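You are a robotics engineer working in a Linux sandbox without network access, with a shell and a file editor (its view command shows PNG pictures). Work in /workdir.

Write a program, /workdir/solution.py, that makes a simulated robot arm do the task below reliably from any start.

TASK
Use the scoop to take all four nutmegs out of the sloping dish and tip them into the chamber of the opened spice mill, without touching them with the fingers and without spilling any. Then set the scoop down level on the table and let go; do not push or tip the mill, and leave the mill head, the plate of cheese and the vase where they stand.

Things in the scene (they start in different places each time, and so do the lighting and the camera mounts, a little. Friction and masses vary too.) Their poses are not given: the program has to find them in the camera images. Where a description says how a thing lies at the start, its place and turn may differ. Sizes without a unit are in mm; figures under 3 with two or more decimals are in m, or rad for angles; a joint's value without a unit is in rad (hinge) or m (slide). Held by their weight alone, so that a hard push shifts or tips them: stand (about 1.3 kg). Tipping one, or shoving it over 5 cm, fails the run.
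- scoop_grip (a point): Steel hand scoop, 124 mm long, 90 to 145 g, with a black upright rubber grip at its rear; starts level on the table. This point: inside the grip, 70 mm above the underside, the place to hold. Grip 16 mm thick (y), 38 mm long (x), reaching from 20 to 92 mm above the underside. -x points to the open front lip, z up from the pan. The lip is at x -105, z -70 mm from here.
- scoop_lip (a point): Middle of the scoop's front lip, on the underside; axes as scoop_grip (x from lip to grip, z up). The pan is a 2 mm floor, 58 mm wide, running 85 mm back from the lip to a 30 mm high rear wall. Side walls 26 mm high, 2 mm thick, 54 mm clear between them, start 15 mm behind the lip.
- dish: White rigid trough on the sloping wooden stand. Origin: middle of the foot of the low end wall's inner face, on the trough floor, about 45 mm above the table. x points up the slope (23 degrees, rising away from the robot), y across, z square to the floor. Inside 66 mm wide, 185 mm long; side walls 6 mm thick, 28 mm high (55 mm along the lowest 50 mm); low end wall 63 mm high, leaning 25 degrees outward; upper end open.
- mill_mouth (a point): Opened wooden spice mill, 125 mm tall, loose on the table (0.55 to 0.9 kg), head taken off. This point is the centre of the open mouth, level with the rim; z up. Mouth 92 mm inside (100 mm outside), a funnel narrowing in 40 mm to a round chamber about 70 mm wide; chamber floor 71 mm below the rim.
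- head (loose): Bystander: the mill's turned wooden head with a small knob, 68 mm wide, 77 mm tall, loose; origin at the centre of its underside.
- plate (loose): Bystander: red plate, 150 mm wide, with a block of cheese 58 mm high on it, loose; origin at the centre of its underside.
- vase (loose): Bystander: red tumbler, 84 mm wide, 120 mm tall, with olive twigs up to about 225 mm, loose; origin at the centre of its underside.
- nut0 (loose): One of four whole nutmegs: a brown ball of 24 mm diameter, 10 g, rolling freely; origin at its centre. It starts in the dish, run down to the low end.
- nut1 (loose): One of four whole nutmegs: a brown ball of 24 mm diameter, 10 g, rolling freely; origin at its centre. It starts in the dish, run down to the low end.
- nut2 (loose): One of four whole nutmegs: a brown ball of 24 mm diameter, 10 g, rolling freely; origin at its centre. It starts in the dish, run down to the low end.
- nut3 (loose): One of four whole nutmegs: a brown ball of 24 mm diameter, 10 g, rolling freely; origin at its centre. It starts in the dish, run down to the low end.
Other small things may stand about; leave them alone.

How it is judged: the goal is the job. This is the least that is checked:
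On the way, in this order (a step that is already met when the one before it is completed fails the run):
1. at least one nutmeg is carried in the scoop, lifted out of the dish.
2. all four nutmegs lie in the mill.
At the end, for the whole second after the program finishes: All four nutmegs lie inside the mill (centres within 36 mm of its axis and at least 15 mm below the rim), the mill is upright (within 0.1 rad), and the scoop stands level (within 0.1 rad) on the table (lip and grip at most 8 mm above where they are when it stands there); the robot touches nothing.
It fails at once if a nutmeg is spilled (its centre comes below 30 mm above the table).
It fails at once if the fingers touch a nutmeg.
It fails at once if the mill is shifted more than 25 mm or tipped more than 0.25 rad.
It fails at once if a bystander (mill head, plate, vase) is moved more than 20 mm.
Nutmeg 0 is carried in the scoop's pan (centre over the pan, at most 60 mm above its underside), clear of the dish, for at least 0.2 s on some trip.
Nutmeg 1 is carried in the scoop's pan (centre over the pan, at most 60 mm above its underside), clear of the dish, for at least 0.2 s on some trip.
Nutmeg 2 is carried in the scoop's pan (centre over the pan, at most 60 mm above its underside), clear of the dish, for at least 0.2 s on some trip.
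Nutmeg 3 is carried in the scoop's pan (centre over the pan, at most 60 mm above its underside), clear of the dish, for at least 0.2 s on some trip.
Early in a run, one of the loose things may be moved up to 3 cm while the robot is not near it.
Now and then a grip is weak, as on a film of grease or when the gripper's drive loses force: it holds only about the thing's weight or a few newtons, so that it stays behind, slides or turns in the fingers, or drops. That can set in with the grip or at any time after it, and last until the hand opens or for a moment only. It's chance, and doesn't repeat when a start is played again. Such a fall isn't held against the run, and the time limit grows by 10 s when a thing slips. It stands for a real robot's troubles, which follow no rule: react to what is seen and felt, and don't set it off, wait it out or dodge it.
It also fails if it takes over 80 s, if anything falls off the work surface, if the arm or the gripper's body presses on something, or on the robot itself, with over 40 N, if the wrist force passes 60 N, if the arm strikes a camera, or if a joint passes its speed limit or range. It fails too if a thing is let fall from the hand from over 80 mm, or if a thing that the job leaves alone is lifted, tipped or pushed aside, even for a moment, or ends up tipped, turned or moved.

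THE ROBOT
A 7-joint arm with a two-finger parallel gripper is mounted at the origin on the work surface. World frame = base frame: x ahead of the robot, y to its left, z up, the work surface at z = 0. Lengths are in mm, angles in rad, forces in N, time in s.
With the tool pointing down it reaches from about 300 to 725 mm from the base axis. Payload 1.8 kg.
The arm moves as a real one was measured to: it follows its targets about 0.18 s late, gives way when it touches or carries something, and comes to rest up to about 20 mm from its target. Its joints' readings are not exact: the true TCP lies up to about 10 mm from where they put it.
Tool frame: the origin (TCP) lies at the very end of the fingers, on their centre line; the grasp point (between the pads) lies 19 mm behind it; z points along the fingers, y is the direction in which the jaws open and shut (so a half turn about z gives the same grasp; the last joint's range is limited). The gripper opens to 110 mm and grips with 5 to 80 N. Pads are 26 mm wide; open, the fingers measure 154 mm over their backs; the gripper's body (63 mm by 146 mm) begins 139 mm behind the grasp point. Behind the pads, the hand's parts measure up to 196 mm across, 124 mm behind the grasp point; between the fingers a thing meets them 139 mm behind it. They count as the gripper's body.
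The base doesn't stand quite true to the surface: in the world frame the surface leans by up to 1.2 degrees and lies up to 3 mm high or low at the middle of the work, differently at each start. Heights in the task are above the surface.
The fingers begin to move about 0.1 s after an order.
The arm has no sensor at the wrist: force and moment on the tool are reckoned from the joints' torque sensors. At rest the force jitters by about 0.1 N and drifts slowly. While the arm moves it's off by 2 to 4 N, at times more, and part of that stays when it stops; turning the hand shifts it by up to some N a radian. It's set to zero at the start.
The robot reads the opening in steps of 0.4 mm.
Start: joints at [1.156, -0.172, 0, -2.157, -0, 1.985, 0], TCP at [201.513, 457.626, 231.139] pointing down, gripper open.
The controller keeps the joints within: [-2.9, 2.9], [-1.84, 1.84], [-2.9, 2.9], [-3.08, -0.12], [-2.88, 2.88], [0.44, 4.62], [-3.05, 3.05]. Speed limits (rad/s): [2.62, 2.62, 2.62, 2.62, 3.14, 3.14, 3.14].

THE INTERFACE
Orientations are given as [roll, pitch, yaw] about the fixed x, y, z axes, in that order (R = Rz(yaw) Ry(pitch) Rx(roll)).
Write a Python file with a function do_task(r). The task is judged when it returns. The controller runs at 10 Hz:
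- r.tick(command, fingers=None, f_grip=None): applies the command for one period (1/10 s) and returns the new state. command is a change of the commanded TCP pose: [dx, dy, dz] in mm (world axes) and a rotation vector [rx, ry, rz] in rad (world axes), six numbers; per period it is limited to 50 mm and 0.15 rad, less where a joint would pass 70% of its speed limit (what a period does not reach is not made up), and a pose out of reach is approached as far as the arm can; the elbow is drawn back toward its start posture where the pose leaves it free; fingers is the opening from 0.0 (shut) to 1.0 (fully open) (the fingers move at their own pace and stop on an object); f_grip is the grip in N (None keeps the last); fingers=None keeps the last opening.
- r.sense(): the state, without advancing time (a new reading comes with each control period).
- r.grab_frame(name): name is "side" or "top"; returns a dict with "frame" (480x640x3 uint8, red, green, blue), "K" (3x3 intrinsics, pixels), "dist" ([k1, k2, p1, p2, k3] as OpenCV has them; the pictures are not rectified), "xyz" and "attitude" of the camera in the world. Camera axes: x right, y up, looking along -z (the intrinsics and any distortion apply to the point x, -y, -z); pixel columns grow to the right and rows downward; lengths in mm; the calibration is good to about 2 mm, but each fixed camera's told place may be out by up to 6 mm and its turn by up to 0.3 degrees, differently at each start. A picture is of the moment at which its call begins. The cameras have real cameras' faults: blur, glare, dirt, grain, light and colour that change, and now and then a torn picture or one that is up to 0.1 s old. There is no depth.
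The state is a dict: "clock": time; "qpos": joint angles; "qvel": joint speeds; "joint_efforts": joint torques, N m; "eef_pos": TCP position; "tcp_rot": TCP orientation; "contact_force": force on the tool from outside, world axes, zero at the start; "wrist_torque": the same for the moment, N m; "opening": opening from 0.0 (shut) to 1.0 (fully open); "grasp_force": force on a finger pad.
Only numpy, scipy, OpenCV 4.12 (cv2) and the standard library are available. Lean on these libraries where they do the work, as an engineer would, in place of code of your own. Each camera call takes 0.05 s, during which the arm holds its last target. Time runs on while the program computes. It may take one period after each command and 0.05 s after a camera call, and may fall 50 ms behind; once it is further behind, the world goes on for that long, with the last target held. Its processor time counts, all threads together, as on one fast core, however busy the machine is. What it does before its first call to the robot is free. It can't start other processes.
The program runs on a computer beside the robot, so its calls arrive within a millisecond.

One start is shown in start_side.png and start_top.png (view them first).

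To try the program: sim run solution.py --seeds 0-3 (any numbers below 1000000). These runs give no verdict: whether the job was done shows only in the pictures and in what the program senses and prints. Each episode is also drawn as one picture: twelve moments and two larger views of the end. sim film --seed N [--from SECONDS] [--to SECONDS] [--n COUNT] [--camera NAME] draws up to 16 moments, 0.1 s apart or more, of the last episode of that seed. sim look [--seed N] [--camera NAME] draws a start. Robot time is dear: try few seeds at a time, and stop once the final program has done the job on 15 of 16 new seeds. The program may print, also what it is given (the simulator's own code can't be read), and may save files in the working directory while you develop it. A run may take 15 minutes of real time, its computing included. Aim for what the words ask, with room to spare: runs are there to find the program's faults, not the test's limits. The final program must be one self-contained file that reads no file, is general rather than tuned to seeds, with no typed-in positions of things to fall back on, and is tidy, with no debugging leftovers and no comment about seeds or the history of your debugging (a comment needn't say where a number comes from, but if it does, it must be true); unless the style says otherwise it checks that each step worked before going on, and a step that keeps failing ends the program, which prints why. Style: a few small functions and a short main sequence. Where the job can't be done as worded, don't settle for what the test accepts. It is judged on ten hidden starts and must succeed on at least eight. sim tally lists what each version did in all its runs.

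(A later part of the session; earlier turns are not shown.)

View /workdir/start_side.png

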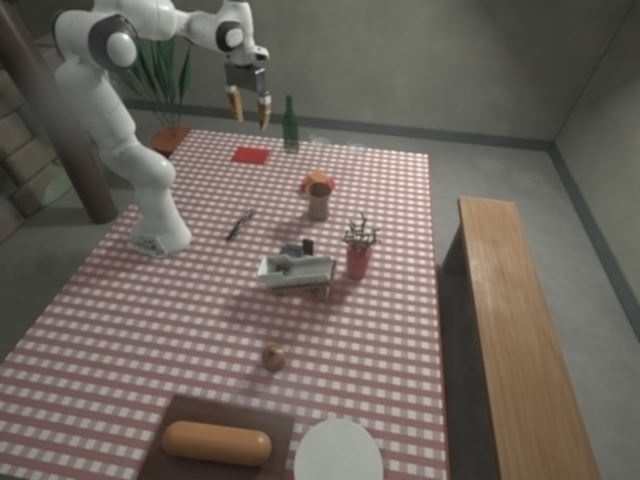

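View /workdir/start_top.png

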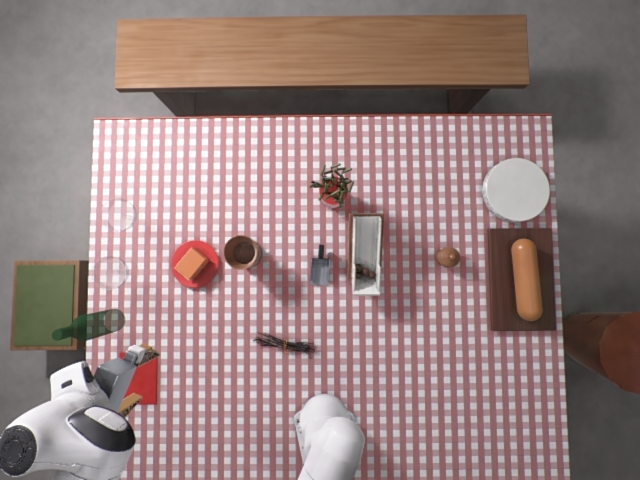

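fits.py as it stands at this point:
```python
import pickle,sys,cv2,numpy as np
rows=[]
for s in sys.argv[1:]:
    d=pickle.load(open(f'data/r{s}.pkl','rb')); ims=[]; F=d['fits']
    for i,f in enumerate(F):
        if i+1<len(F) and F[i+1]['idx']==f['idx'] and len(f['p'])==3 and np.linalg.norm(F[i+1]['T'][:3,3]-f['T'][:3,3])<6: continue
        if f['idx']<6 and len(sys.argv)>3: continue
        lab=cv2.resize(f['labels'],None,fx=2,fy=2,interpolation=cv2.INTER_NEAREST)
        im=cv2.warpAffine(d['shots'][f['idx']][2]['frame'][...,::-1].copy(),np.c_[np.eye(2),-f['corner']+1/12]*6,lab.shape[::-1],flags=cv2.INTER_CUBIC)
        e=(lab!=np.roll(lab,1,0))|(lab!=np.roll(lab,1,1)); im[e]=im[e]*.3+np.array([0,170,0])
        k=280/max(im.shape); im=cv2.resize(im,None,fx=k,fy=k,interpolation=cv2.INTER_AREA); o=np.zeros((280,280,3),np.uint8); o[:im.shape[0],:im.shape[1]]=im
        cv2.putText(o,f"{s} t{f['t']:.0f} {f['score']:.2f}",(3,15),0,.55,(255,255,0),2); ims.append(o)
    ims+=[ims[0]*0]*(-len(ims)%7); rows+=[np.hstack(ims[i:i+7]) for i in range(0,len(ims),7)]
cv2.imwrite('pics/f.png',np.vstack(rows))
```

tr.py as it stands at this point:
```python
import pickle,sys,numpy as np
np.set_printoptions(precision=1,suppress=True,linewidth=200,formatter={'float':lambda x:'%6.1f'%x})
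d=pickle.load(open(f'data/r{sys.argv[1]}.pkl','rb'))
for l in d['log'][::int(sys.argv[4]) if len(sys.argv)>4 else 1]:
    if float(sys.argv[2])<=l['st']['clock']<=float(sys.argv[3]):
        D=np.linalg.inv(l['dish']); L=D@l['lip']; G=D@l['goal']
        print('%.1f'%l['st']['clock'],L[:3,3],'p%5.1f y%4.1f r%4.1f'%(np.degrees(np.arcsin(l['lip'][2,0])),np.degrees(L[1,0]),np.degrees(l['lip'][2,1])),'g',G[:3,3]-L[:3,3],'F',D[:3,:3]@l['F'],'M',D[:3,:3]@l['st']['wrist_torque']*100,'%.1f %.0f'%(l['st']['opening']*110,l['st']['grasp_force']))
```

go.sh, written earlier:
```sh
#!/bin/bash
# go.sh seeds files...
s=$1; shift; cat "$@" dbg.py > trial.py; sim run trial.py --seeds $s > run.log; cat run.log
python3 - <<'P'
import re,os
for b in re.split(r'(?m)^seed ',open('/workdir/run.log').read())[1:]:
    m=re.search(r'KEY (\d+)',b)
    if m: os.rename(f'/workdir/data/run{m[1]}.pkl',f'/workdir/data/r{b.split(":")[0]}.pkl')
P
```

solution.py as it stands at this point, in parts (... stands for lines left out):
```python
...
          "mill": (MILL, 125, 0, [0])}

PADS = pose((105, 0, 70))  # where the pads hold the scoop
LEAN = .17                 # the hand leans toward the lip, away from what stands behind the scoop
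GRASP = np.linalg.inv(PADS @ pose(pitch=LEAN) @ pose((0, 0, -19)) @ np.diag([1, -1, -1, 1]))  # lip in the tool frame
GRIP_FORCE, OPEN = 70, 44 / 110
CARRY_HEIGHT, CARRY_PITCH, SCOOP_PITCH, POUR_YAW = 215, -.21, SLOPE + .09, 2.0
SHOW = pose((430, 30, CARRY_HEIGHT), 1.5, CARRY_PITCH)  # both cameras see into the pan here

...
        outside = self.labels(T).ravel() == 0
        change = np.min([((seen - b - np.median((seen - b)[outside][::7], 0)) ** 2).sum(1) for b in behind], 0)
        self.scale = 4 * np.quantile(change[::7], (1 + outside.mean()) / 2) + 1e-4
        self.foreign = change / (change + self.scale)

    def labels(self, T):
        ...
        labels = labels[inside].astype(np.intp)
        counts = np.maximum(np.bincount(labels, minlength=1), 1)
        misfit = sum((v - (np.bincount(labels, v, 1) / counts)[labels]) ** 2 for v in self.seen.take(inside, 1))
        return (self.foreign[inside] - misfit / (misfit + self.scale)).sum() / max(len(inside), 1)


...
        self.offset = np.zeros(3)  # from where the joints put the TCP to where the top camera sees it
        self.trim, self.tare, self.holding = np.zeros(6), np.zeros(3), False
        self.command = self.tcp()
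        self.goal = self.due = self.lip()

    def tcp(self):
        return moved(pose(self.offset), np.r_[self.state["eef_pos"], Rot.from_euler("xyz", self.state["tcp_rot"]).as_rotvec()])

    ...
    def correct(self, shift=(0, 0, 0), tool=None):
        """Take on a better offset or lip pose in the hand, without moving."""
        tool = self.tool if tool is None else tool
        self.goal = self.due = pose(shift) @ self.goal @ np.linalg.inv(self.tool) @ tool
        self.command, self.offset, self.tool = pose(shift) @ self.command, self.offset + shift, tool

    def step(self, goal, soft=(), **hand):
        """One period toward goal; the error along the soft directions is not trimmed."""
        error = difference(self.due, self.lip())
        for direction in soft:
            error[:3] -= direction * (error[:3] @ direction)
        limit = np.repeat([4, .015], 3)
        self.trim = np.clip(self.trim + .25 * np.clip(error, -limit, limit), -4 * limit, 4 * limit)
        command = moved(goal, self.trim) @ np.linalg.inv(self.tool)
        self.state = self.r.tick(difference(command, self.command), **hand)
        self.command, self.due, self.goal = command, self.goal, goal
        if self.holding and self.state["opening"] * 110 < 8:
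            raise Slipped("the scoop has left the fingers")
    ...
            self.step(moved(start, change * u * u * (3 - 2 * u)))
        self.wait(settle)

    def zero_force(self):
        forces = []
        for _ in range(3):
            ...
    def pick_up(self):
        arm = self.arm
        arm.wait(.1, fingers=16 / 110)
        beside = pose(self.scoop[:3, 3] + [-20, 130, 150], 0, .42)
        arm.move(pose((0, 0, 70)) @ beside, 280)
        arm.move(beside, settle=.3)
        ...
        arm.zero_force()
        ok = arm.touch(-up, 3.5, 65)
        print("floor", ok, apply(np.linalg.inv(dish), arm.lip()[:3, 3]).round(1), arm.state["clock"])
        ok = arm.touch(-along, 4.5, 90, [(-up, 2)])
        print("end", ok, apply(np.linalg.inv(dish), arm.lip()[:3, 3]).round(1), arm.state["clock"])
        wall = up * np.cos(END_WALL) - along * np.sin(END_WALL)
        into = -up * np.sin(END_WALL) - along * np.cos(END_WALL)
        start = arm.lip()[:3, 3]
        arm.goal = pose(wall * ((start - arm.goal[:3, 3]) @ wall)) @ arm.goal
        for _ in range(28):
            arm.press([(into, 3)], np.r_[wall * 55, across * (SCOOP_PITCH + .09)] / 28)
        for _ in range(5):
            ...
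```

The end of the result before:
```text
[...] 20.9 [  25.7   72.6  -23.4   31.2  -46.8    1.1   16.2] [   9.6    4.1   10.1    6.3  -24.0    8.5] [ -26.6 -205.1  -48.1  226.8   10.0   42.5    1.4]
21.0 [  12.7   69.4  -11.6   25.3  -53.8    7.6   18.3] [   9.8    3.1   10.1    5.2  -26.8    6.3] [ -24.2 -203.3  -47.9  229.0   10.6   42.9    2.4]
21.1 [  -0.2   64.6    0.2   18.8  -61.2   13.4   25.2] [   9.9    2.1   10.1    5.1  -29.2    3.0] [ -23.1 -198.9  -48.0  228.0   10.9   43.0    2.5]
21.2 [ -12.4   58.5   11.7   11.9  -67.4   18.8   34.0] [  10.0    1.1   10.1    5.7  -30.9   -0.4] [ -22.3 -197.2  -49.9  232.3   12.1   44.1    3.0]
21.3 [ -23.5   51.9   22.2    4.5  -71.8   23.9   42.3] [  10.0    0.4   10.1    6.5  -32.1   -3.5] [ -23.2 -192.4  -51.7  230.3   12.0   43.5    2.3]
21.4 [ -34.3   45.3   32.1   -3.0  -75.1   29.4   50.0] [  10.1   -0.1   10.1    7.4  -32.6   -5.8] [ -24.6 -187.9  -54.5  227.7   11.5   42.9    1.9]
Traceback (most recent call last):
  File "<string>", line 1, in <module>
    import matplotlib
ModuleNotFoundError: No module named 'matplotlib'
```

```bash
cd /workdir; python3 - <<'E'
s=open('solution.py').read()
s=s.replace("LEAN = .17 ","LEAN = 0 ").replace("SLOPE + .09, 2.0","SLOPE + .07, 2.0")
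s=s.replace("self.goal = self.due = self.lip()","self.goals = [self.lip()] * 3  # the arm runs about two periods behind the newest")
s=s.replace("    def tcp(self):","    @property\n    def goal(self):\n        return self.goals[-1]\n\n    def tcp(self):")
s=s.replace("self.goal = self.due = pose(shift) @ self.goal @ np.linalg.inv(self.tool) @ tool","self.goals = [pose(shift) @ goal @ np.linalg.inv(self.tool) @ tool for goal in self.goals]")
s=s.replace("difference(self.due, self.lip())","difference(self.goals[0], self.lip())")
s=s.replace("""        self.trim = np.clip(self.trim + .25 * np.clip(error, -limit, limit), -4 * limit, 4 * limit)
        command = moved(goal, self.trim)""","""        error = np.clip(error, -limit, limit)
        self.trim = np.clip(self.trim + .35 * error, -4 * limit, 4 * limit)
        command = moved(goal, self.trim + .8 * error)""")
s=s.replace("self.command, self.due, self.goal = command, self.goal, goal","self.command, self.goals = command, self.goals[1:] + [goal]")
s=s.replace("        arm.goal = pose(wall * ((start - arm.goal[:3, 3]) @ wall)) @ arm.goal\n","        arm.absorb(wall)\n")
s=s.replace("        start = arm.lip()[:3, 3]\n","")
s=s.replace("    def zero_force(self):",'''    def absorb(self, direction):
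        """Bring the goal level with the lip along a direction that was soft, keeping the command as it is."""
        gap = direction * ((self.lip() - self.goal)[:3, 3] @ direction)
        self.goals = [pose(gap) @ self.goal] * 3
        self.trim[:3] -= gap

    def zero_force(self):''')
s=s.replace("arm.touch(-along, 4.5, 90, [(-up, 2)])","arm.touch(-along, 8, 90, [(-up, 2.5)])")
s=s.replace("""        return (self.foreign[inside] - misfit / (misfit + self.scale)).sum() / max(len(inside), 1)""","""        return (self.foreign[inside] - misfit / (misfit + self.scale)).sum() / self.area""")
s=s.replace("        self.foreign = change / (change + self.scale)","        self.foreign, self.area = change / (change + self.scale), (~outside).sum()")
s=s.replace("[-20, 130, 150], 0, .42)","[-20, 130, 150], 0, .55)")
open('solution.py','w').write(s)
E
./go.sh 7-8 solution.py; python3 fits.py 7 8;python3 tr.py 7 15 30 2; echo; python3 tr.py 8 15.5 30 2
```

View /workdir/pics/f.png

```text
seed 7: ran (52.53 s, 0.73 s of it while the program computed)
  peaks (forces smoothed over 0.04 s; joint_speed as a share of its limit): {'wrist_N': 5.41, 'joint_speed': 0.44}
  printed:
    locate dish [ 474.1 -151.1   45. ] -0.089 0.176
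    locate scoop [410.9  -2.    0. ] -0.15 0.172
    locate mill [563.6 214.2 125. ] 0.015 0.134
    hand [-12.1  -5.2] 0.153
    hand [5.5 5.8] 0.177
    locate scoop [396.4 -10.7   0. ] -0.135 0.185
    hold [ 3.19 -1.66  2.43  0.01] 0.068 lip [ 4.2 -1.7  1. ]
    hand [2.6 6.2] 0.099
    locate mill [563.6 214.2 125. ] 0.015 0.133
    floor True [69.8 -0.8  0.1] 21.3833
    end True [ 4.3 -1.2  0.1] 26.5833
    top [-23.1  -0.5  47.2] 29.8833
    hold [-1.67 -0.37  7.3   0.01] 0.079 lip [-0.9 -0.4  6.2]
    locate dish [ 474.1 -151.1   45. ] -0.089 0.193
    hold [ 1.   -1.92  2.84 -0.12] 0.074 lip [-6.8 -1.9 16.3]
    KEY 413366 end 51.2
seed 8: ran (53.94 s, 0.84 s of it while the program computed)
  peaks (forces smoothed over 0.04 s; joint_speed as a share of its limit): {'wrist_N': 5.48, 'joint_speed': 0.41}
  printed:
    locate dish [416.8 195.1  45. ] 0.083 0.151
    locate scoop [384.3  38.9   0. ] -0.345 0.202
    locate mill [ 604.1 -229.3  125. ] 0.028 0.191
    hand [-5.7 -7.8] 0.17
    hand [-2.4  1.7] 0.143
    locate scoop [399.8  41.4   0. ] -0.342 0.202
    hold [-2.49 -3.37 23.21  0.25] 0.093 lip [18.5 -3.4 -0.9]
    hand [-0.8 -0.4] 0.134
    locate mill [ 604.1 -229.3  125. ] 0.028 0.19
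    floor True [70.4  0.2  0.5] 21.675
    end True [ 0.1 -2.4  1.7] 27.175
    top [-23.5  -2.1  49.8] 30.475
    hold [ 7.26 -0.04 -7.34  0.06] 0.06 lip [ 11.4  -0.  -13.2]
    locate dish [416.7 202.   45. ] 0.046 0.148
    hold [ 0.1  -0.03 13.08  0.24] 0.094 lip [19.5 -0.  -9.6]
    KEY 468824 end 52.6
seed 7 drawn, picture: /workdir/pics/film_28_7.png
seed 8 drawn, picture: /workdir/pics/film_28_8.png
2 run
15.0 [  44.5   -1.6  167.3] p  5.5 y-0.0 r-0.0 g [   1.0    1.6  -19.2] F [  -1.0   -2.3    0.3] M [ -29.2   38.5    1.8] 13.7 70
15.2 [  60.4    1.8  139.9] p  9.6 y-0.2 r-0.2 g [  -4.9   -1.8  -33.8] F [  -0.7   -1.4    0.9] M [ -12.5   42.6    2.4] 13.7 70
15.4 [  70.7    3.7   94.8] p 15.7 y-1.2 r 0.1 g [  -5.2   -3.7  -30.7] F [  -1.2   -1.2   -0.2] M [ -10.6   72.5    1.7] 13.7 70
15.6 [  76.3    3.1   56.8] p 22.6 y-1.0 r 0.5 g [  -6.3   -3.1  -11.8] F [  -0.5   -2.5   -0.8] M [ -23.4   86.1   -8.5] 13.7 70
15.8 [  69.9    1.3   43.1] p 26.1 y-0.3 r 0.1 g [   0.1   -1.3    1.9] F [  -2.0   -1.0   -0.7] M [  -6.5  127.0    1.0] 13.7 70
16.0 [  66.4    2.8   47.2] p 27.1 y-0.2 r 0.2 g [   3.6   -2.8   -2.2] F [  -1.1   -1.9   -0.3] M [ -20.7  119.5   -9.3] 13.7 70
16.5 [  70.3    8.8   49.3] p 27.5 y-0.2 r 0.2 g [   0.2   -7.1   -4.5] F [  -1.0   -0.9   -0.1] M [  -7.9  119.6   -1.9] 13.7 70
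16.7 [  66.6    4.0   46.5] p 27.1 y-0.0 r 0.0 g [   3.4   -4.0   -1.5] F [  -0.7   -1.4   -0.7] M [ -15.2  119.4   -5.1] 13.7 70
16.9 [  65.4    0.2   44.1] p 26.9 y-0.1 r-0.0 g [   4.6   -0.2    0.9] F [  -0.5   -1.7   -0.9] M [ -15.9  117.2   -8.6] 13.7 70
17.1 [  70.9   -0.7   45.6] p 27.3 y-0.1 r-0.0 g [  -0.9    0.7   -0.6] F [  -1.1   -2.2   -0.9] M [ -23.2  124.6   -5.4] 13.7 70
17.3 [  73.2    0.6   46.2] p 27.4 y 0.2 r-0.1 g [  -3.2   -0.6   -1.2] F [  -0.8   -2.4   -0.0] M [ -19.0  116.2   -9.7] 13.7 70
17.5 [  71.3    0.0   44.5] p 27.2 y 0.1 r-0.1 g [  -1.3   -0.0   -2.3] F [   0.5    0.3   -0.0] M [ -17.4  114.7   -9.8] 13.7 70
17.7 [  68.8   -1.1   42.3] p 26.9 y-0.2 r 0.0 g [   1.2    1.1   -2.9] F [   1.1    0.5    0.2] M [ -15.1  108.0   -7.7] 13.7 70
17.9 [  67.3    1.1   40.1] p 26.7 y-0.0 r 0.2 g [   2.7   -1.1   -3.7] F [   0.0    0.5    0.4] M [ -15.2  117.1   -2.9] 13.7 70
18.1 [  66.8    3.1   38.4] p 26.6 y 0.1 r 0.2 g [   3.2   -3.1   -4.3] F [  -0.0    0.5    1.6] M [  -8.8  112.0   -5.6] 13.7 70
18.3 [  69.1   -0.1   36.5] p 26.9 y-0.0 r 0.1 g [   0.9    0.1   -4.3] F [   0.6    0.5    0.6] M [ -13.3  110.8   -7.8] 13.7 70
18.5 [  69.5   -1.8   34.5] p 26.9 y-0.1 r-0.0 g [   0.5    1.8   -4.5] F [  -0.3    0.2    1.1] M [ -14.9  118.2   -3.1] 13.7 70
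18.7 [  69.2    1.5   32.2] p 26.9 y 0.1 r 0.1 g [   0.8   -1.5   -4.4] F [  -0.3   -0.4    1.2] M [ -20.6  116.7   -8.1] 13.7 70
18.9 [  70.2    2.0   30.1] p 27.0 y 0.0 r 0.1 g [  -0.2   -2.0   -4.6] F [   0.5    0.5    0.8] M [ -11.7  111.4   -9.4] 13.7 70
19.1 [  69.5   -1.8   28.0] p 27.0 y-0.1 r-0.0 g [   0.5    1.8   -5.2] F [  -0.1   -0.5   -0.3] M [ -27.2  123.9   -7.8] 13.7 70
19.3 [  69.2   -1.4   25.3] p 26.9 y-0.0 r-0.0 g [   0.8    1.4   -6.2] F [   0.4    0.4   -0.5] M [ -19.5  119.2   -7.9] 13.7 70
19.5 [  70.7    2.3   21.7] p 27.1 y 0.1 r 0.0 g [  -0.7   -2.3   -5.9] F [   0.4   -0.4    0.3] M [ -60.9  121.6   -7.5] 13.7 70
19.7 [  70.0    0.3   18.4] p 27.0 y-0.0 r 0.0 g [  -0.0   -0.3   -5.5] F [  -0.7    1.4    1.0] M [   1.1  123.8    2.5] 13.7 70
19.9 [  69.1   -2.1   15.4] p 26.9 y-0.1 r-0.0 g [   0.9    2.1   -5.3] F [  -0.0    0.7    0.1] M [ -14.9  119.5   -3.4] 13.7 70
20.1 [  70.4    0.5   12.6] p 27.0 y 0.0 r-0.0 g [  -0.4   -0.5   -5.2] F [   0.9    0.2    0.9] M [ -16.0  105.7  -11.4] 13.7 70
20.3 [  70.8    1.9   10.0] p 27.1 y 0.1 r 0.0 g [  -0.8   -1.9   -5.0] F [   1.3    0.8    0.1] M [ -11.5  107.5   -8.5] 13.7 70
20.5 [  69.3   -1.2    7.6] p 27.0 y-0.1 r 0.0 g [   0.7    1.2   -5.6] F [   0.3    0.5    1.3] M [ -12.1  110.0   -6.3] 13.7 70
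20.7 [  69.6   -1.3    4.9] p 27.0 y-0.0 r-0.0 g [   0.4    1.3   -4.7] F [   0.3    0.0    1.6] M [ -15.8  110.6   -8.3] 13.7 70
20.9 [  70.8    1.9    2.7] p 27.0 y 0.1 r-0.0 g [  -0.8   -1.9   -4.2] F [   0.7    0.5    1.1] M [ -10.6  107.3   -7.9] 13.7 70
21.1 [  70.3    0.9    1.0] p 27.0 y-0.0 r 0.1 g [  -0.3   -0.9   -4.6] F [  -0.5    0.6    1.2] M [  -9.8  120.9   -2.7] 13.7 70
21.3 [  69.7   -1.2    0.1] p 27.0 y-0.2 r 0.1 g [   0.3    1.2   -4.7] F [  -0.1   -0.2    3.8] M [  -1.2  140.4  -12.4] 13.7 70
21.5 [  69.9   -0.7    0.1] p 27.0 y 0.1 r-0.0 g [  -1.9    0.7   -4.0] F [  -0.1   -0.4    3.8] M [ -35.5  150.2   -2.8] 13.7 70
21.7 [  69.9   -0.7    0.1] p 27.0 y 0.1 r-0.0 g [  -5.9    0.7   -2.8] F [   0.1   -0.1    3.9] M [ -15.4  148.1   -6.3] 13.7 70
21.9 [  69.9   -0.8    0.1] p 27.0 y 0.1 r-0.0 g [  -9.9    0.8   -1.6] F [   0.2    0.1    3.5] M [ -12.9  145.7   -8.3] 13.7 70
22.1 [  69.9   -0.8   -0.1] p 27.0 y 0.0 r 0.0 g [ -13.9    0.8   -0.5] F [   0.9    0.2    4.6] M [  -7.3  133.3   -9.0] 13.7 70
22.3 [  69.7   -0.9   -0.0] p 27.2 y-0.0 r-0.0 g [ -17.7    0.9    1.6] F [   1.4    0.2    4.3] M [  -7.0  106.5   -9.9] 13.7 70
22.5 [  67.6   -0.5    0.2] p 27.2 y-0.0 r-0.1 g [ -19.6    0.5    2.5] F [   2.1   -0.1    2.6] M [ -20.8   87.9  -14.2] 13.7 70
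22.7 [  63.2   -0.1    0.2] p 27.0 y-0.1 r 0.0 g [ -19.2    0.1    2.7] F [   2.0    1.5    2.0] M [  -2.8   93.2   -2.7] 13.7 70
22.9 [  59.1    0.2    0.1] p 26.9 y-0.1 r 0.1 g [ -19.1   -0.2    2.3] F [   2.3    0.4    2.4] M [ -14.4   88.7  -13.5] 13.7 70
23.1 [  55.4    0.1    0.1] p 27.1 y-0.0 r 0.0 g [ -19.4   -0.1    2.6] F [   1.7   -0.4    2.8] M [ -21.2   90.7  -14.2] 13.7 70
23.3 [  50.2    0.7    0.0] p 26.9 y-0.0 r 0.0 g [ -18.2   -0.7    2.7] F [   1.4   -0.3    1.1] M [ -24.9  104.3  -13.4] 13.7 70
23.5 [  47.0    0.6   -0.1] p 27.0 y-0.0 r 0.0 g [ -19.0   -0.6    1.9] F [   0.4    0.2    2.2] M [ -14.2  111.2   -6.6] 13.7 70
23.7 [  44.0    0.4   -0.1] p 27.2 y 0.0 r 0.0 g [ -20.0   -0.4    1.4] F [   1.6    0.3    1.4] M [ -20.2  101.8   -9.5] 13.7 70
23.9 [  40.3    0.5   -0.2] p 27.1 y-0.0 r 0.0 g [ -20.3   -0.5    0.7] F [   2.1    0.3    2.0] M [ -20.4   89.7  -11.6] 13.7 70
24.1 [  38.2    0.3   -0.3] p 27.2 y-0.0 r-0.0 g [ -22.2   -0.3    0.4] F [   1.4    0.3    2.6] M [ -17.5   93.6   -7.7] 13.7 70
24.3 [  34.7    0.3   -0.3] p 27.1 y 0.0 r-0.0 g [ -22.7   -0.3    0.6] F [   1.7    0.9    3.4] M [  -7.2   88.4   -2.3] 13.7 70
24.5 [  32.0    0.3   -0.1] p 27.1 y-0.0 r-0.0 g [ -24.0   -0.3    0.9] F [   2.4   -0.1    1.7] M [ -11.9   48.8  -16.5] 13.7 70
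24.7 [  30.1    0.4   -0.1] p 27.3 y-0.2 r 0.1 g [ -26.1   -0.4    0.3] F [   2.8    0.4    2.6] M [   7.2   34.7  -20.6] 13.7 70
24.9 [  25.0    0.5   -0.5] p 27.0 y 0.1 r-0.0 g [ -25.0   -0.5    1.5] F [   3.6    0.4    3.6] M [  -3.7   62.9  -20.8] 13.7 70
25.1 [  18.2   -0.2   -0.5] p 26.7 y 0.1 r-0.0 g [ -22.1    0.2    2.7] F [   2.0   -0.0    4.1] M [  -3.7   70.2  -15.2] 13.7 70
25.3 [  12.9   -0.9   -0.4] p 26.8 y-0.0 r 0.0 g [ -20.8    0.9    3.1] F [   2.2    0.9    2.6] M [   3.0   74.8  -10.7] 13.7 70
25.5 [   6.0   -1.3   -0.4] p 26.8 y 0.0 r-0.1 g [ -18.0    1.3    3.3] F [   2.5    0.2    3.1] M [ -10.2   71.3  -16.5] 13.7 70
25.7 [   5.0   -1.3   -0.2] p 27.2 y-0.0 r-0.2 g [ -21.0    1.3    3.2] F [   3.5    0.2    1.6] M [  -5.7    9.2  -15.7] 13.7 70
25.9 [   4.7   -1.3    0.2] p 27.5 y 0.0 r-0.2 g [ -24.6    1.3    1.7] F [   3.9    0.0    0.5] M [ -18.0  -16.1  -15.2] 13.7 70
26.1 [   4.5   -1.3    0.3] p 27.5 y 0.0 r-0.2 g [ -28.0    1.3   -0.1] F [   4.4    0.1    0.8] M [ -19.0  -42.6  -13.8] 13.7 70
26.3 [   4.4   -1.3    0.2] p 27.5 y 0.0 r-0.1 g [ -31.1    1.3   -1.5] F [   4.7    0.0    1.5] M [ -25.2  -61.9  -10.6] 13.7 70
26.5 [   4.3   -1.2    0.2] p 27.5 y 0.0 r-0.1 g [ -33.7    1.2   -2.2] F [   5.5   -0.3    1.9] M [ -33.8  -83.1  -10.2] 13.7 70
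26.7 [   4.3   -1.2    0.1] p 27.5 y 0.0 r-0.1 g [ -29.2    1.2  -11.4] F [   5.9   -0.4    1.9] M [ -41.3  -93.4  -10.7] 13.7 70
26.9 [   4.1   -1.2    0.9] p 27.1 y 0.6 r-0.4 g [ -28.0    1.2   -7.4] F [   6.5   -1.3    0.2] M [ -56.7 -116.8  -22.4] 13.7 70
27.1 [   1.0    1.2    7.0] p 24.8 y 0.8 r-0.2 g [ -24.7   -1.2   -9.1] F [   4.9   -1.5    0.1] M [ -80.1  -74.3  -13.3] 13.7 70
27.3 [  -2.6    1.8   12.9] p 21.6 y-0.0 r 0.5 g [ -21.4   -1.8  -10.8] F [   4.4   -1.3    0.2] M [ -46.6  -57.5  -18.5] 13.7 70
27.5 [  -2.7    1.6   12.6] p 18.8 y 0.0 r 0.2 g [ -22.0   -1.6   -6.5] F [   3.2   -0.2    3.9] M [ -28.5   10.6   -4.2] 13.7 70
27.7 [  -3.2    1.4   13.1] p 16.8 y 0.2 r 0.1 g [ -22.2   -1.4   -2.9] F [   3.8   -0.3    0.7] M [ -24.5  -66.6  -13.1] 13.7 70
27.9 [  -5.4    1.0   16.7] p 14.6 y 0.0 r 0.3 g [ -20.8   -1.0   -2.6] F [   4.3   -0.7    1.0] M [ -29.4  -80.1  -16.0] 13.7 70
28.1 [  -9.3    0.5   24.2] p 11.9 y 0.0 r 0.2 g [ -17.6   -0.5   -6.1] F [   3.5   -0.9    0.3] M [ -36.6  -55.8  -11.4] 13.7 70
28.3 [ -10.9    0.7   26.9] p  9.7 y 0.1 r 0.1 g [ -17.4   -0.7   -5.1] F [   3.5    0.3    0.7] M [ -25.1  -59.5   -4.0] 13.7 70
28.5 [ -11.3    0.6   27.0] p  7.6 y 0.0 r 0.1 g [ -18.2   -0.6   -1.5] F [   3.6    0.5    0.9] M [ -16.3  -83.0   -8.3] 13.7 70
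28.7 [ -13.7    0.3   31.0] p  5.1 y-0.0 r 0.2 g [ -17.2   -0.3   -1.8] F [   3.4    1.1   -0.1] M [ -11.3  -78.5   -5.3] 13.7 70
28.9 [ -16.8    0.0   36.8] p  2.7 y 0.0 r 0.1 g [ -16.1   -0.0   -4.1] F [   3.2    1.1   -0.3] M [ -14.6  -78.2   -5.5] 13.7 70
29.1 [ -18.5    0.1   39.4] p  0.7 y 0.0 r 0.1 g [ -16.1   -0.1   -3.2] F [   4.1    0.9   -0.9] M [ -19.0 -104.9   -7.8] 13.7 70
29.3 [ -20.0    0.0   41.7] p -1.6 y-0.0 r 0.1 g [ -15.8   -0.0   -1.7] F [   3.2    0.3    0.4] M [ -18.4 -104.4   -4.0] 13.7 70
29.5 [ -22.3   -0.2   45.6] p -4.2 y-0.0 r 0.2 g [ -13.6    0.2   -3.5] F [   4.0    1.0   -0.9] M [ -16.7 -108.6  -10.6] 13.7 70
29.7 [ -22.6   -0.3   46.0] p -5.2 y-0.0 r 0.1 g [ -12.5    0.3   -3.6] F [   2.0    0.9    0.4] M [ -10.7  -66.3   -6.4] 13.7 70
29.9 [ -23.1   -0.5   47.2] p -5.5 y-0.0 r 0.0 g [ -12.1    0.5   -4.7] F [   1.9    0.6   -0.2] M [ -17.1  -73.4   -3.1] 13.7 70

15.6 [  57.9    6.3  122.4] p 12.1 y-0.7 r 0.9 g [   2.9   -6.3  -38.7] F [  -0.5    3.7   -1.0] M [  -5.8   44.4  -23.0] 13.7 69
15.8 [  64.7    4.3   80.2] p 19.3 y-0.1 r-0.1 g [   4.1   -4.3  -29.9] F [  -1.4    4.1   -2.1] M [  -1.6   70.3  -24.2] 13.7 69
16.0 [  60.9    4.5   51.3] p 25.0 y 0.0 r-0.0 g [   9.1   -4.5   -6.3] F [  -2.6    5.1   -3.2] M [   7.2  107.3  -31.0] 13.7 69
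16.2 [  57.1   -3.1   46.8] p 26.6 y-0.1 r 0.1 g [  12.9    3.1   -1.8] F [  -3.6    3.4   -2.7] M [  -5.9  120.9  -20.0] 13.7 69
16.6 [  61.2   -0.4   51.8] p 27.6 y-0.0 r-0.0 g [   8.2    0.2   -6.5] F [  -2.0    4.5   -2.6] M [   2.9  115.4  -25.0] 13.7 69
16.8 [  60.8   -0.9   50.7] p 27.5 y-0.1 r-0.0 g [   9.2    0.9   -5.7] F [  -2.5    4.9   -2.3] M [  -0.4  115.5  -28.5] 13.7 69
17.0 [  62.2   -1.1   47.9] p 27.2 y-0.2 r-0.0 g [   7.8    1.1   -2.9] F [  -3.1    3.8   -2.4] M [   0.9  114.6  -18.8] 13.7 69
17.2 [  66.1    0.7   46.3] p 27.2 y-0.3 r 0.1 g [   3.9   -0.7   -1.3] F [  -2.2    4.7   -2.1] M [   2.0  115.3  -26.2] 13.7 69
17.4 [  70.0    1.3   46.0] p 27.3 y-0.4 r 0.2 g [  -0.0   -1.3   -1.0] F [  -2.7    4.1   -2.9] M [  -3.4  106.8  -18.9] 13.7 69
17.6 [  70.8    0.4   44.9] p 27.2 y-0.6 r 0.3 g [  -0.8   -0.4   -1.4] F [  -0.0    0.1    0.4] M [  -4.3  116.6  -25.3] 13.7 69
17.8 [  69.5   -0.1   43.6] p 27.0 y-0.5 r 0.2 g [   0.5    0.1   -2.9] F [  -0.5    0.2    0.6] M [  -0.2  112.2  -23.2] 13.7 69
18.0 [  67.7   -0.7   41.8] p 26.7 y-0.2 r 0.0 g [   2.3    0.7   -3.7] F [   0.9   -0.8    0.4] M [   0.5  109.9  -23.1] 13.7 69
18.2 [  67.2   -1.3   40.0] p 26.6 y 0.0 r-0.2 g [   2.8    1.3   -5.0] F [   0.9    0.1    0.6] M [  -0.2  111.8  -29.1] 13.7 69
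18.4 [  69.5    0.2   37.6] p 26.9 y 0.2 r-0.1 g [   0.5   -0.2   -5.6] F [   1.2   -0.1   -0.3] M [  -1.8  103.2  -27.3] 13.7 69
18.6 [  69.7   -0.3   34.5] p 26.9 y 0.3 r-0.1 g [   0.3    0.3   -5.8] F [   1.2   -0.4    0.0] M [  -2.2  106.9  -25.9] 13.7 69
18.8 [  68.9   -1.4   31.3] p 26.8 y 0.6 r-0.3 g [   1.1    1.4   -5.9] F [   0.4   -0.3    0.3] M [  -2.8  110.8  -24.6] 13.7 69
19.0 [  69.5   -0.2   28.3] p 27.0 y 0.6 r-0.2 g [   0.5    0.2   -5.4] F [   0.0   -0.2    0.8] M [   0.6  113.0  -23.0] 13.7 69
19.2 [  69.6    0.7   25.7] p 27.0 y 0.2 r-0.0 g [   0.4   -0.7   -5.4] F [  -0.1   -0.5    1.1] M [   5.1  116.4  -18.6] 13.7 69
19.4 [  69.8   -0.4   23.4] p 26.9 y 0.1 r-0.1 g [   0.2    0.4   -5.3] F [   0.5   -0.0    1.2] M [   4.2  115.8  -25.8] 13.7 69
19.6 [  70.3   -0.8   21.1] p 27.0 y 0.1 r-0.1 g [  -0.3    0.8   -5.0] F [   0.6    0.1    0.8] M [   0.2  113.1  -28.0] 13.7 69
19.8 [  70.0   -0.1   19.0] p 27.0 y 0.0 r-0.0 g [   0.0    0.1   -5.1] F [   0.2    0.3    1.1] M [   4.0  116.5  -27.2] 13.7 69
20.0 [  69.7    0.4   17.0] p 27.0 y 0.0 r-0.0 g [   0.3   -0.4   -5.3] F [  -0.3    0.1    1.0] M [   4.7  116.3  -24.0] 13.7 69
20.2 [  70.1    0.1   14.8] p 27.0 y 0.0 r-0.0 g [  -0.1   -0.1   -5.3] F [  -0.5   -0.2    1.1] M [   4.0  117.5  -19.2] 13.7 69
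20.4 [  70.2   -0.4   12.6] p 27.0 y-0.0 r-0.0 g [  -0.2    0.4   -5.3] F [  -0.2   -1.0    1.1] M [   2.4  116.6  -14.0] 13.7 69
20.6 [  69.9    0.0   10.5] p 27.0 y 0.0 r-0.0 g [   0.1   -0.0   -5.5] F [   0.2   -0.9    0.7] M [   2.2  114.6  -18.1] 13.7 69
20.8 [  69.9    0.3    8.3] p 27.0 y 0.0 r 0.0 g [   0.1   -0.3   -5.9] F [  -0.1   -0.4    0.9] M [   3.7  117.1  -20.5] 13.7 69
21.0 [  70.1   -0.3    5.8] p 27.0 y-0.0 r-0.0 g [  -0.1    0.3   -5.5] F [   0.2   -0.3    1.4] M [   5.1  118.1  -23.9] 13.7 69
21.2 [  70.1   -0.3    3.4] p 27.0 y-0.0 r-0.0 g [  -0.1    0.3   -5.0] F [   0.1   -1.1    1.1] M [   2.8  119.0  -17.3] 13.7 69
21.4 [  70.0    0.2    1.5] p 27.0 y 0.0 r-0.0 g [  -0.0   -0.2   -5.4] F [   0.4   -0.6    0.8] M [   2.2  113.3  -19.2] 13.7 69
21.6 [  70.4    0.2    0.5] p 27.0 y-0.0 r-0.0 g [  -0.4   -0.2   -6.2] F [  -0.2   -0.4    2.7] M [   5.7  154.6  -19.5] 13.7 69
21.8 [  70.4    0.2    0.5] p 27.1 y-0.0 r-0.0 g [  -2.4   -0.2   -6.2] F [  -0.4   -0.4    3.2] M [  11.7  158.3  -20.4] 13.7 69
22.0 [  70.4    0.1    0.5] p 27.1 y-0.0 r-0.0 g [  -6.4   -0.1   -5.6] F [  -0.5   -0.3    3.3] M [  17.6  164.1  -20.5] 13.7 69
22.2 [  70.4    0.1    0.4] p 27.1 y-0.1 r-0.0 g [ -10.4   -0.1   -4.8] F [  -0.7   -0.4    3.7] M [  21.5  168.9  -18.1] 13.7 69
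22.4 [  70.3    0.0    0.3] p 27.1 y-0.0 r-0.1 g [ -14.3   -0.0   -3.4] F [   0.3   -1.0    4.4] M [  -2.6  138.5  -16.8] 13.7 69
22.6 [  70.3    0.2    0.2] p 27.1 y 0.0 r-0.0 g [ -18.3   -0.2   -1.3] F [   1.2   -1.6    5.5] M [ -28.6  114.3  -15.2] 13.7 69
22.8 [  69.6    0.2    0.6] p 27.2 y 0.0 r 0.0 g [ -21.6   -0.2    0.6] F [   1.3   -0.7    3.9] M [   3.2   88.7  -19.7] 13.7 69
23.0 [  66.2   -0.4    0.7] p 27.1 y 0.1 r-0.0 g [ -22.2    0.4    1.8] F [   1.6   -0.8    4.4] M [  12.0  102.9  -21.7] 13.7 69
23.2 [  61.1   -0.6    0.8] p 26.9 y 0.0 r-0.0 g [ -21.1    0.6    3.2] F [   2.2    0.0    2.3] M [   2.3   95.7  -32.3] 13.7 69
23.4 [  55.0   -0.4    0.9] p 26.7 y-0.1 r 0.0 g [ -19.0    0.4    2.7] F [   1.1    0.1    1.4] M [  -2.6   96.9  -28.9] 13.7 69
23.6 [  51.7   -0.1    0.8] p 27.0 y-0.1 r 0.1 g [ -19.7    0.1    2.2] F [   1.5   -1.0    1.9] M [  -2.8   93.3  -19.6] 13.7 69
23.8 [  46.7    0.1    0.9] p 27.0 y-0.0 r 0.0 g [ -18.7   -0.1    1.6] F [   1.0   -0.3    2.4] M [   2.2  103.4  -25.0] 13.7 69
24.0 [  43.0    0.3    0.9] p 26.9 y 0.0 r 0.0 g [ -19.0   -0.3    1.7] F [   1.9   -1.1    2.7] M [   2.2   97.6  -22.0] 13.7 69
24.2 [  39.8    0.6    0.9] p 27.0 y-0.0 r 0.1 g [ -19.8   -0.6    1.6] F [   2.0   -1.2    2.4] M [   1.2   95.4  -22.7] 13.7 69
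24.4 [  34.9    0.7    1.0] p 27.0 y 0.0 r 0.0 g [ -18.9   -0.7    1.2] F [   1.0   -0.2    1.7] M [   0.2   90.8  -23.6] 13.7 69
24.6 [  31.2    0.8    0.9] p 27.0 y 0.0 r 0.0 g [ -19.2   -0.8    1.0] F [   3.1   -0.7    3.1] M [   1.8   90.7  -28.6] 13.7 69
24.8 [  27.5    1.2    1.1] p 27.1 y-0.0 r 0.1 g [ -19.5   -1.2    1.2] F [   2.7   -0.7    2.0] M [   0.0   59.4  -27.4] 13.7 69
25.0 [  25.2    2.9    1.2] p 27.2 y-0.1 r 0.3 g [ -21.2   -2.9    0.1] F [   3.8    1.0    1.1] M [  34.2   43.4  -42.1] 13.7 69
25.2 [  23.7    2.9    1.2] p 27.3 y-0.2 r 0.3 g [ -23.3   -2.9   -1.0] F [   4.7    1.2    1.9] M [  43.2   12.3  -50.5] 13.7 70
25.4 [  23.1    2.8    1.2] p 27.4 y-0.2 r 0.3 g [ -25.4   -2.8   -1.5] F [   5.1    1.1    2.1] M [  59.9   -3.7  -51.2] 13.7 70
25.6 [  22.5    2.7    1.2] p 27.3 y-0.2 r 0.3 g [ -27.5   -2.7   -1.9] F [   4.8    1.3    2.6] M [  80.6   -6.2  -52.2] 13.7 70
25.8 [  21.1    2.5    1.0] p 27.3 y-0.1 r 0.3 g [ -29.0   -2.5   -1.6] F [   3.6    2.1    2.8] M [  84.0   34.0  -42.6] 13.7 70
26.0 [  16.0    0.5    0.9] p 27.0 y-0.1 r 0.1 g [ -27.9   -0.5   -0.1] F [   3.0    0.2    5.0] M [  35.9   83.6  -33.2] 13.7 70
26.2 [   9.0   -2.5    0.8] p 26.8 y 0.0 r-0.1 g [ -24.9    2.5    1.9] F [   2.2    0.0    2.6] M [  10.1   85.0  -30.7] 13.7 70
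26.4 [   0.9   -3.1    1.0] p 26.5 y 0.4 r-0.4 g [ -20.8    3.1    1.5] F [   6.3   -1.7    2.2] M [ -36.5  -46.2  -34.4] 13.7 70
26.6 [   0.4   -2.8    2.0] p 27.0 y 0.2 r-0.4 g [ -22.3    2.8   -0.6] F [   4.6   -0.6    0.4] M [ -23.3  -13.0  -29.6] 13.7 70
26.8 [   0.2   -2.7    1.8] p 27.3 y-0.0 r-0.1 g [ -25.1    2.7   -2.4] F [   4.6   -0.9    1.3] M [ -34.0  -28.8  -27.4] 13.7 70
27.0 [   0.2   -2.6    1.7] p 27.3 y 0.0 r-0.1 g [ -28.1    2.6   -3.3] F [   5.3   -1.6    1.7] M [ -58.4  -50.2  -22.5] 13.7 70
27.2 [   0.1   -2.4    1.7] p 27.3 y 0.0 r-0.1 g [ -30.4    2.4   -3.9] F [   5.8   -2.2    2.1] M [ -85.5  -75.4  -18.8] 13.7 70
27.4 [   0.0   -2.0    1.8] p 27.3 y-0.2 r-0.0 g [ -25.4    2.0   -7.6] F [   6.0   -2.5    1.4] M [ -88.4  -83.1  -15.4] 13.7 70
27.6 [  -1.2    0.1    4.8] p 26.2 y-0.7 r 0.6 g [ -23.7   -0.1   -6.1] F [   4.9   -1.7    0.5] M [ -41.6  -56.0  -11.9] 13.7 70
27.8 [  -4.3    0.2   11.5] p 23.4 y-0.4 r 0.1 g [ -20.9   -0.2   -8.5] F [   3.7   -1.0    0.8] M [ -13.8  -38.8  -22.0] 13.7 70
28.0 [  -5.2    1.0   13.8] p 20.4 y-0.0 r-0.2 g [ -20.9   -1.0   -6.9] F [   3.3   -0.5    1.6] M [ -19.6  -34.5  -19.8] 13.7 70
28.2 [  -5.3    0.4   13.4] p 17.8 y-0.2 r 0.2 g [ -21.5   -0.4   -2.5] F [   3.2   -0.5    1.9] M [   4.0  -27.8  -25.4] 13.7 70
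28.4 [  -6.6   -0.0   16.1] p 15.8 y-0.2 r-0.0 g [ -21.2    0.0   -1.3] F [   3.2   -0.3    1.7] M [  -1.1  -56.4  -26.1] 13.7 70
28.6 [ -10.3    0.0   24.0] p 13.4 y 0.0 r-0.3 g [ -18.5   -0.0   -5.4] F [   3.4   -0.6    0.7] M [ -11.1  -55.1  -27.4] 13.7 70
28.8 [ -12.8   -0.4   28.9] p 10.9 y 0.0 r-0.1 g [ -17.2    0.4   -6.4] F [   2.3   -0.3    1.1] M [  -5.7  -48.8  -25.7] 13.7 70
29.0 [ -13.0   -0.7   28.7] p  8.7 y-0.1 r-0.0 g [ -18.3    0.7   -2.6] F [   3.5   -0.5    1.8] M [ -10.0  -53.4  -27.3] 13.7 70
29.2 [ -14.0   -0.9   30.6] p  6.4 y 0.0 r-0.3 g [ -18.2    0.9   -0.6] F [   3.9   -1.5    1.7] M [ -26.7  -76.5  -16.2] 13.7 70
29.4 [ -17.0   -1.3   36.6] p  3.9 y 0.0 r-0.3 g [ -16.1    1.3   -2.6] F [   3.3   -1.5    0.4] M [ -42.4  -83.5  -13.5] 13.7 70
29.6 [ -19.5   -1.5   41.6] p  1.7 y 0.0 r-0.1 g [ -15.0    1.5   -4.0] F [   3.1   -2.3    1.7] M [ -51.4  -81.4   -2.0] 13.7 70
29.8 [ -20.8   -1.8   43.8] p -0.4 y 0.1 r-0.2 g [ -14.7    1.8   -2.3] F [   3.6   -2.1    1.8] M [ -73.6  -90.0    3.7] 13.7 70
30.0 [ -22.3   -2.0   46.6] p -2.9 y 0.1 r-0.4 g [ -13.9    2.0   -1.1] F [   3.6   -3.4    1.8] M [ -90.6 -100.4   22.9] 13.7 70
```

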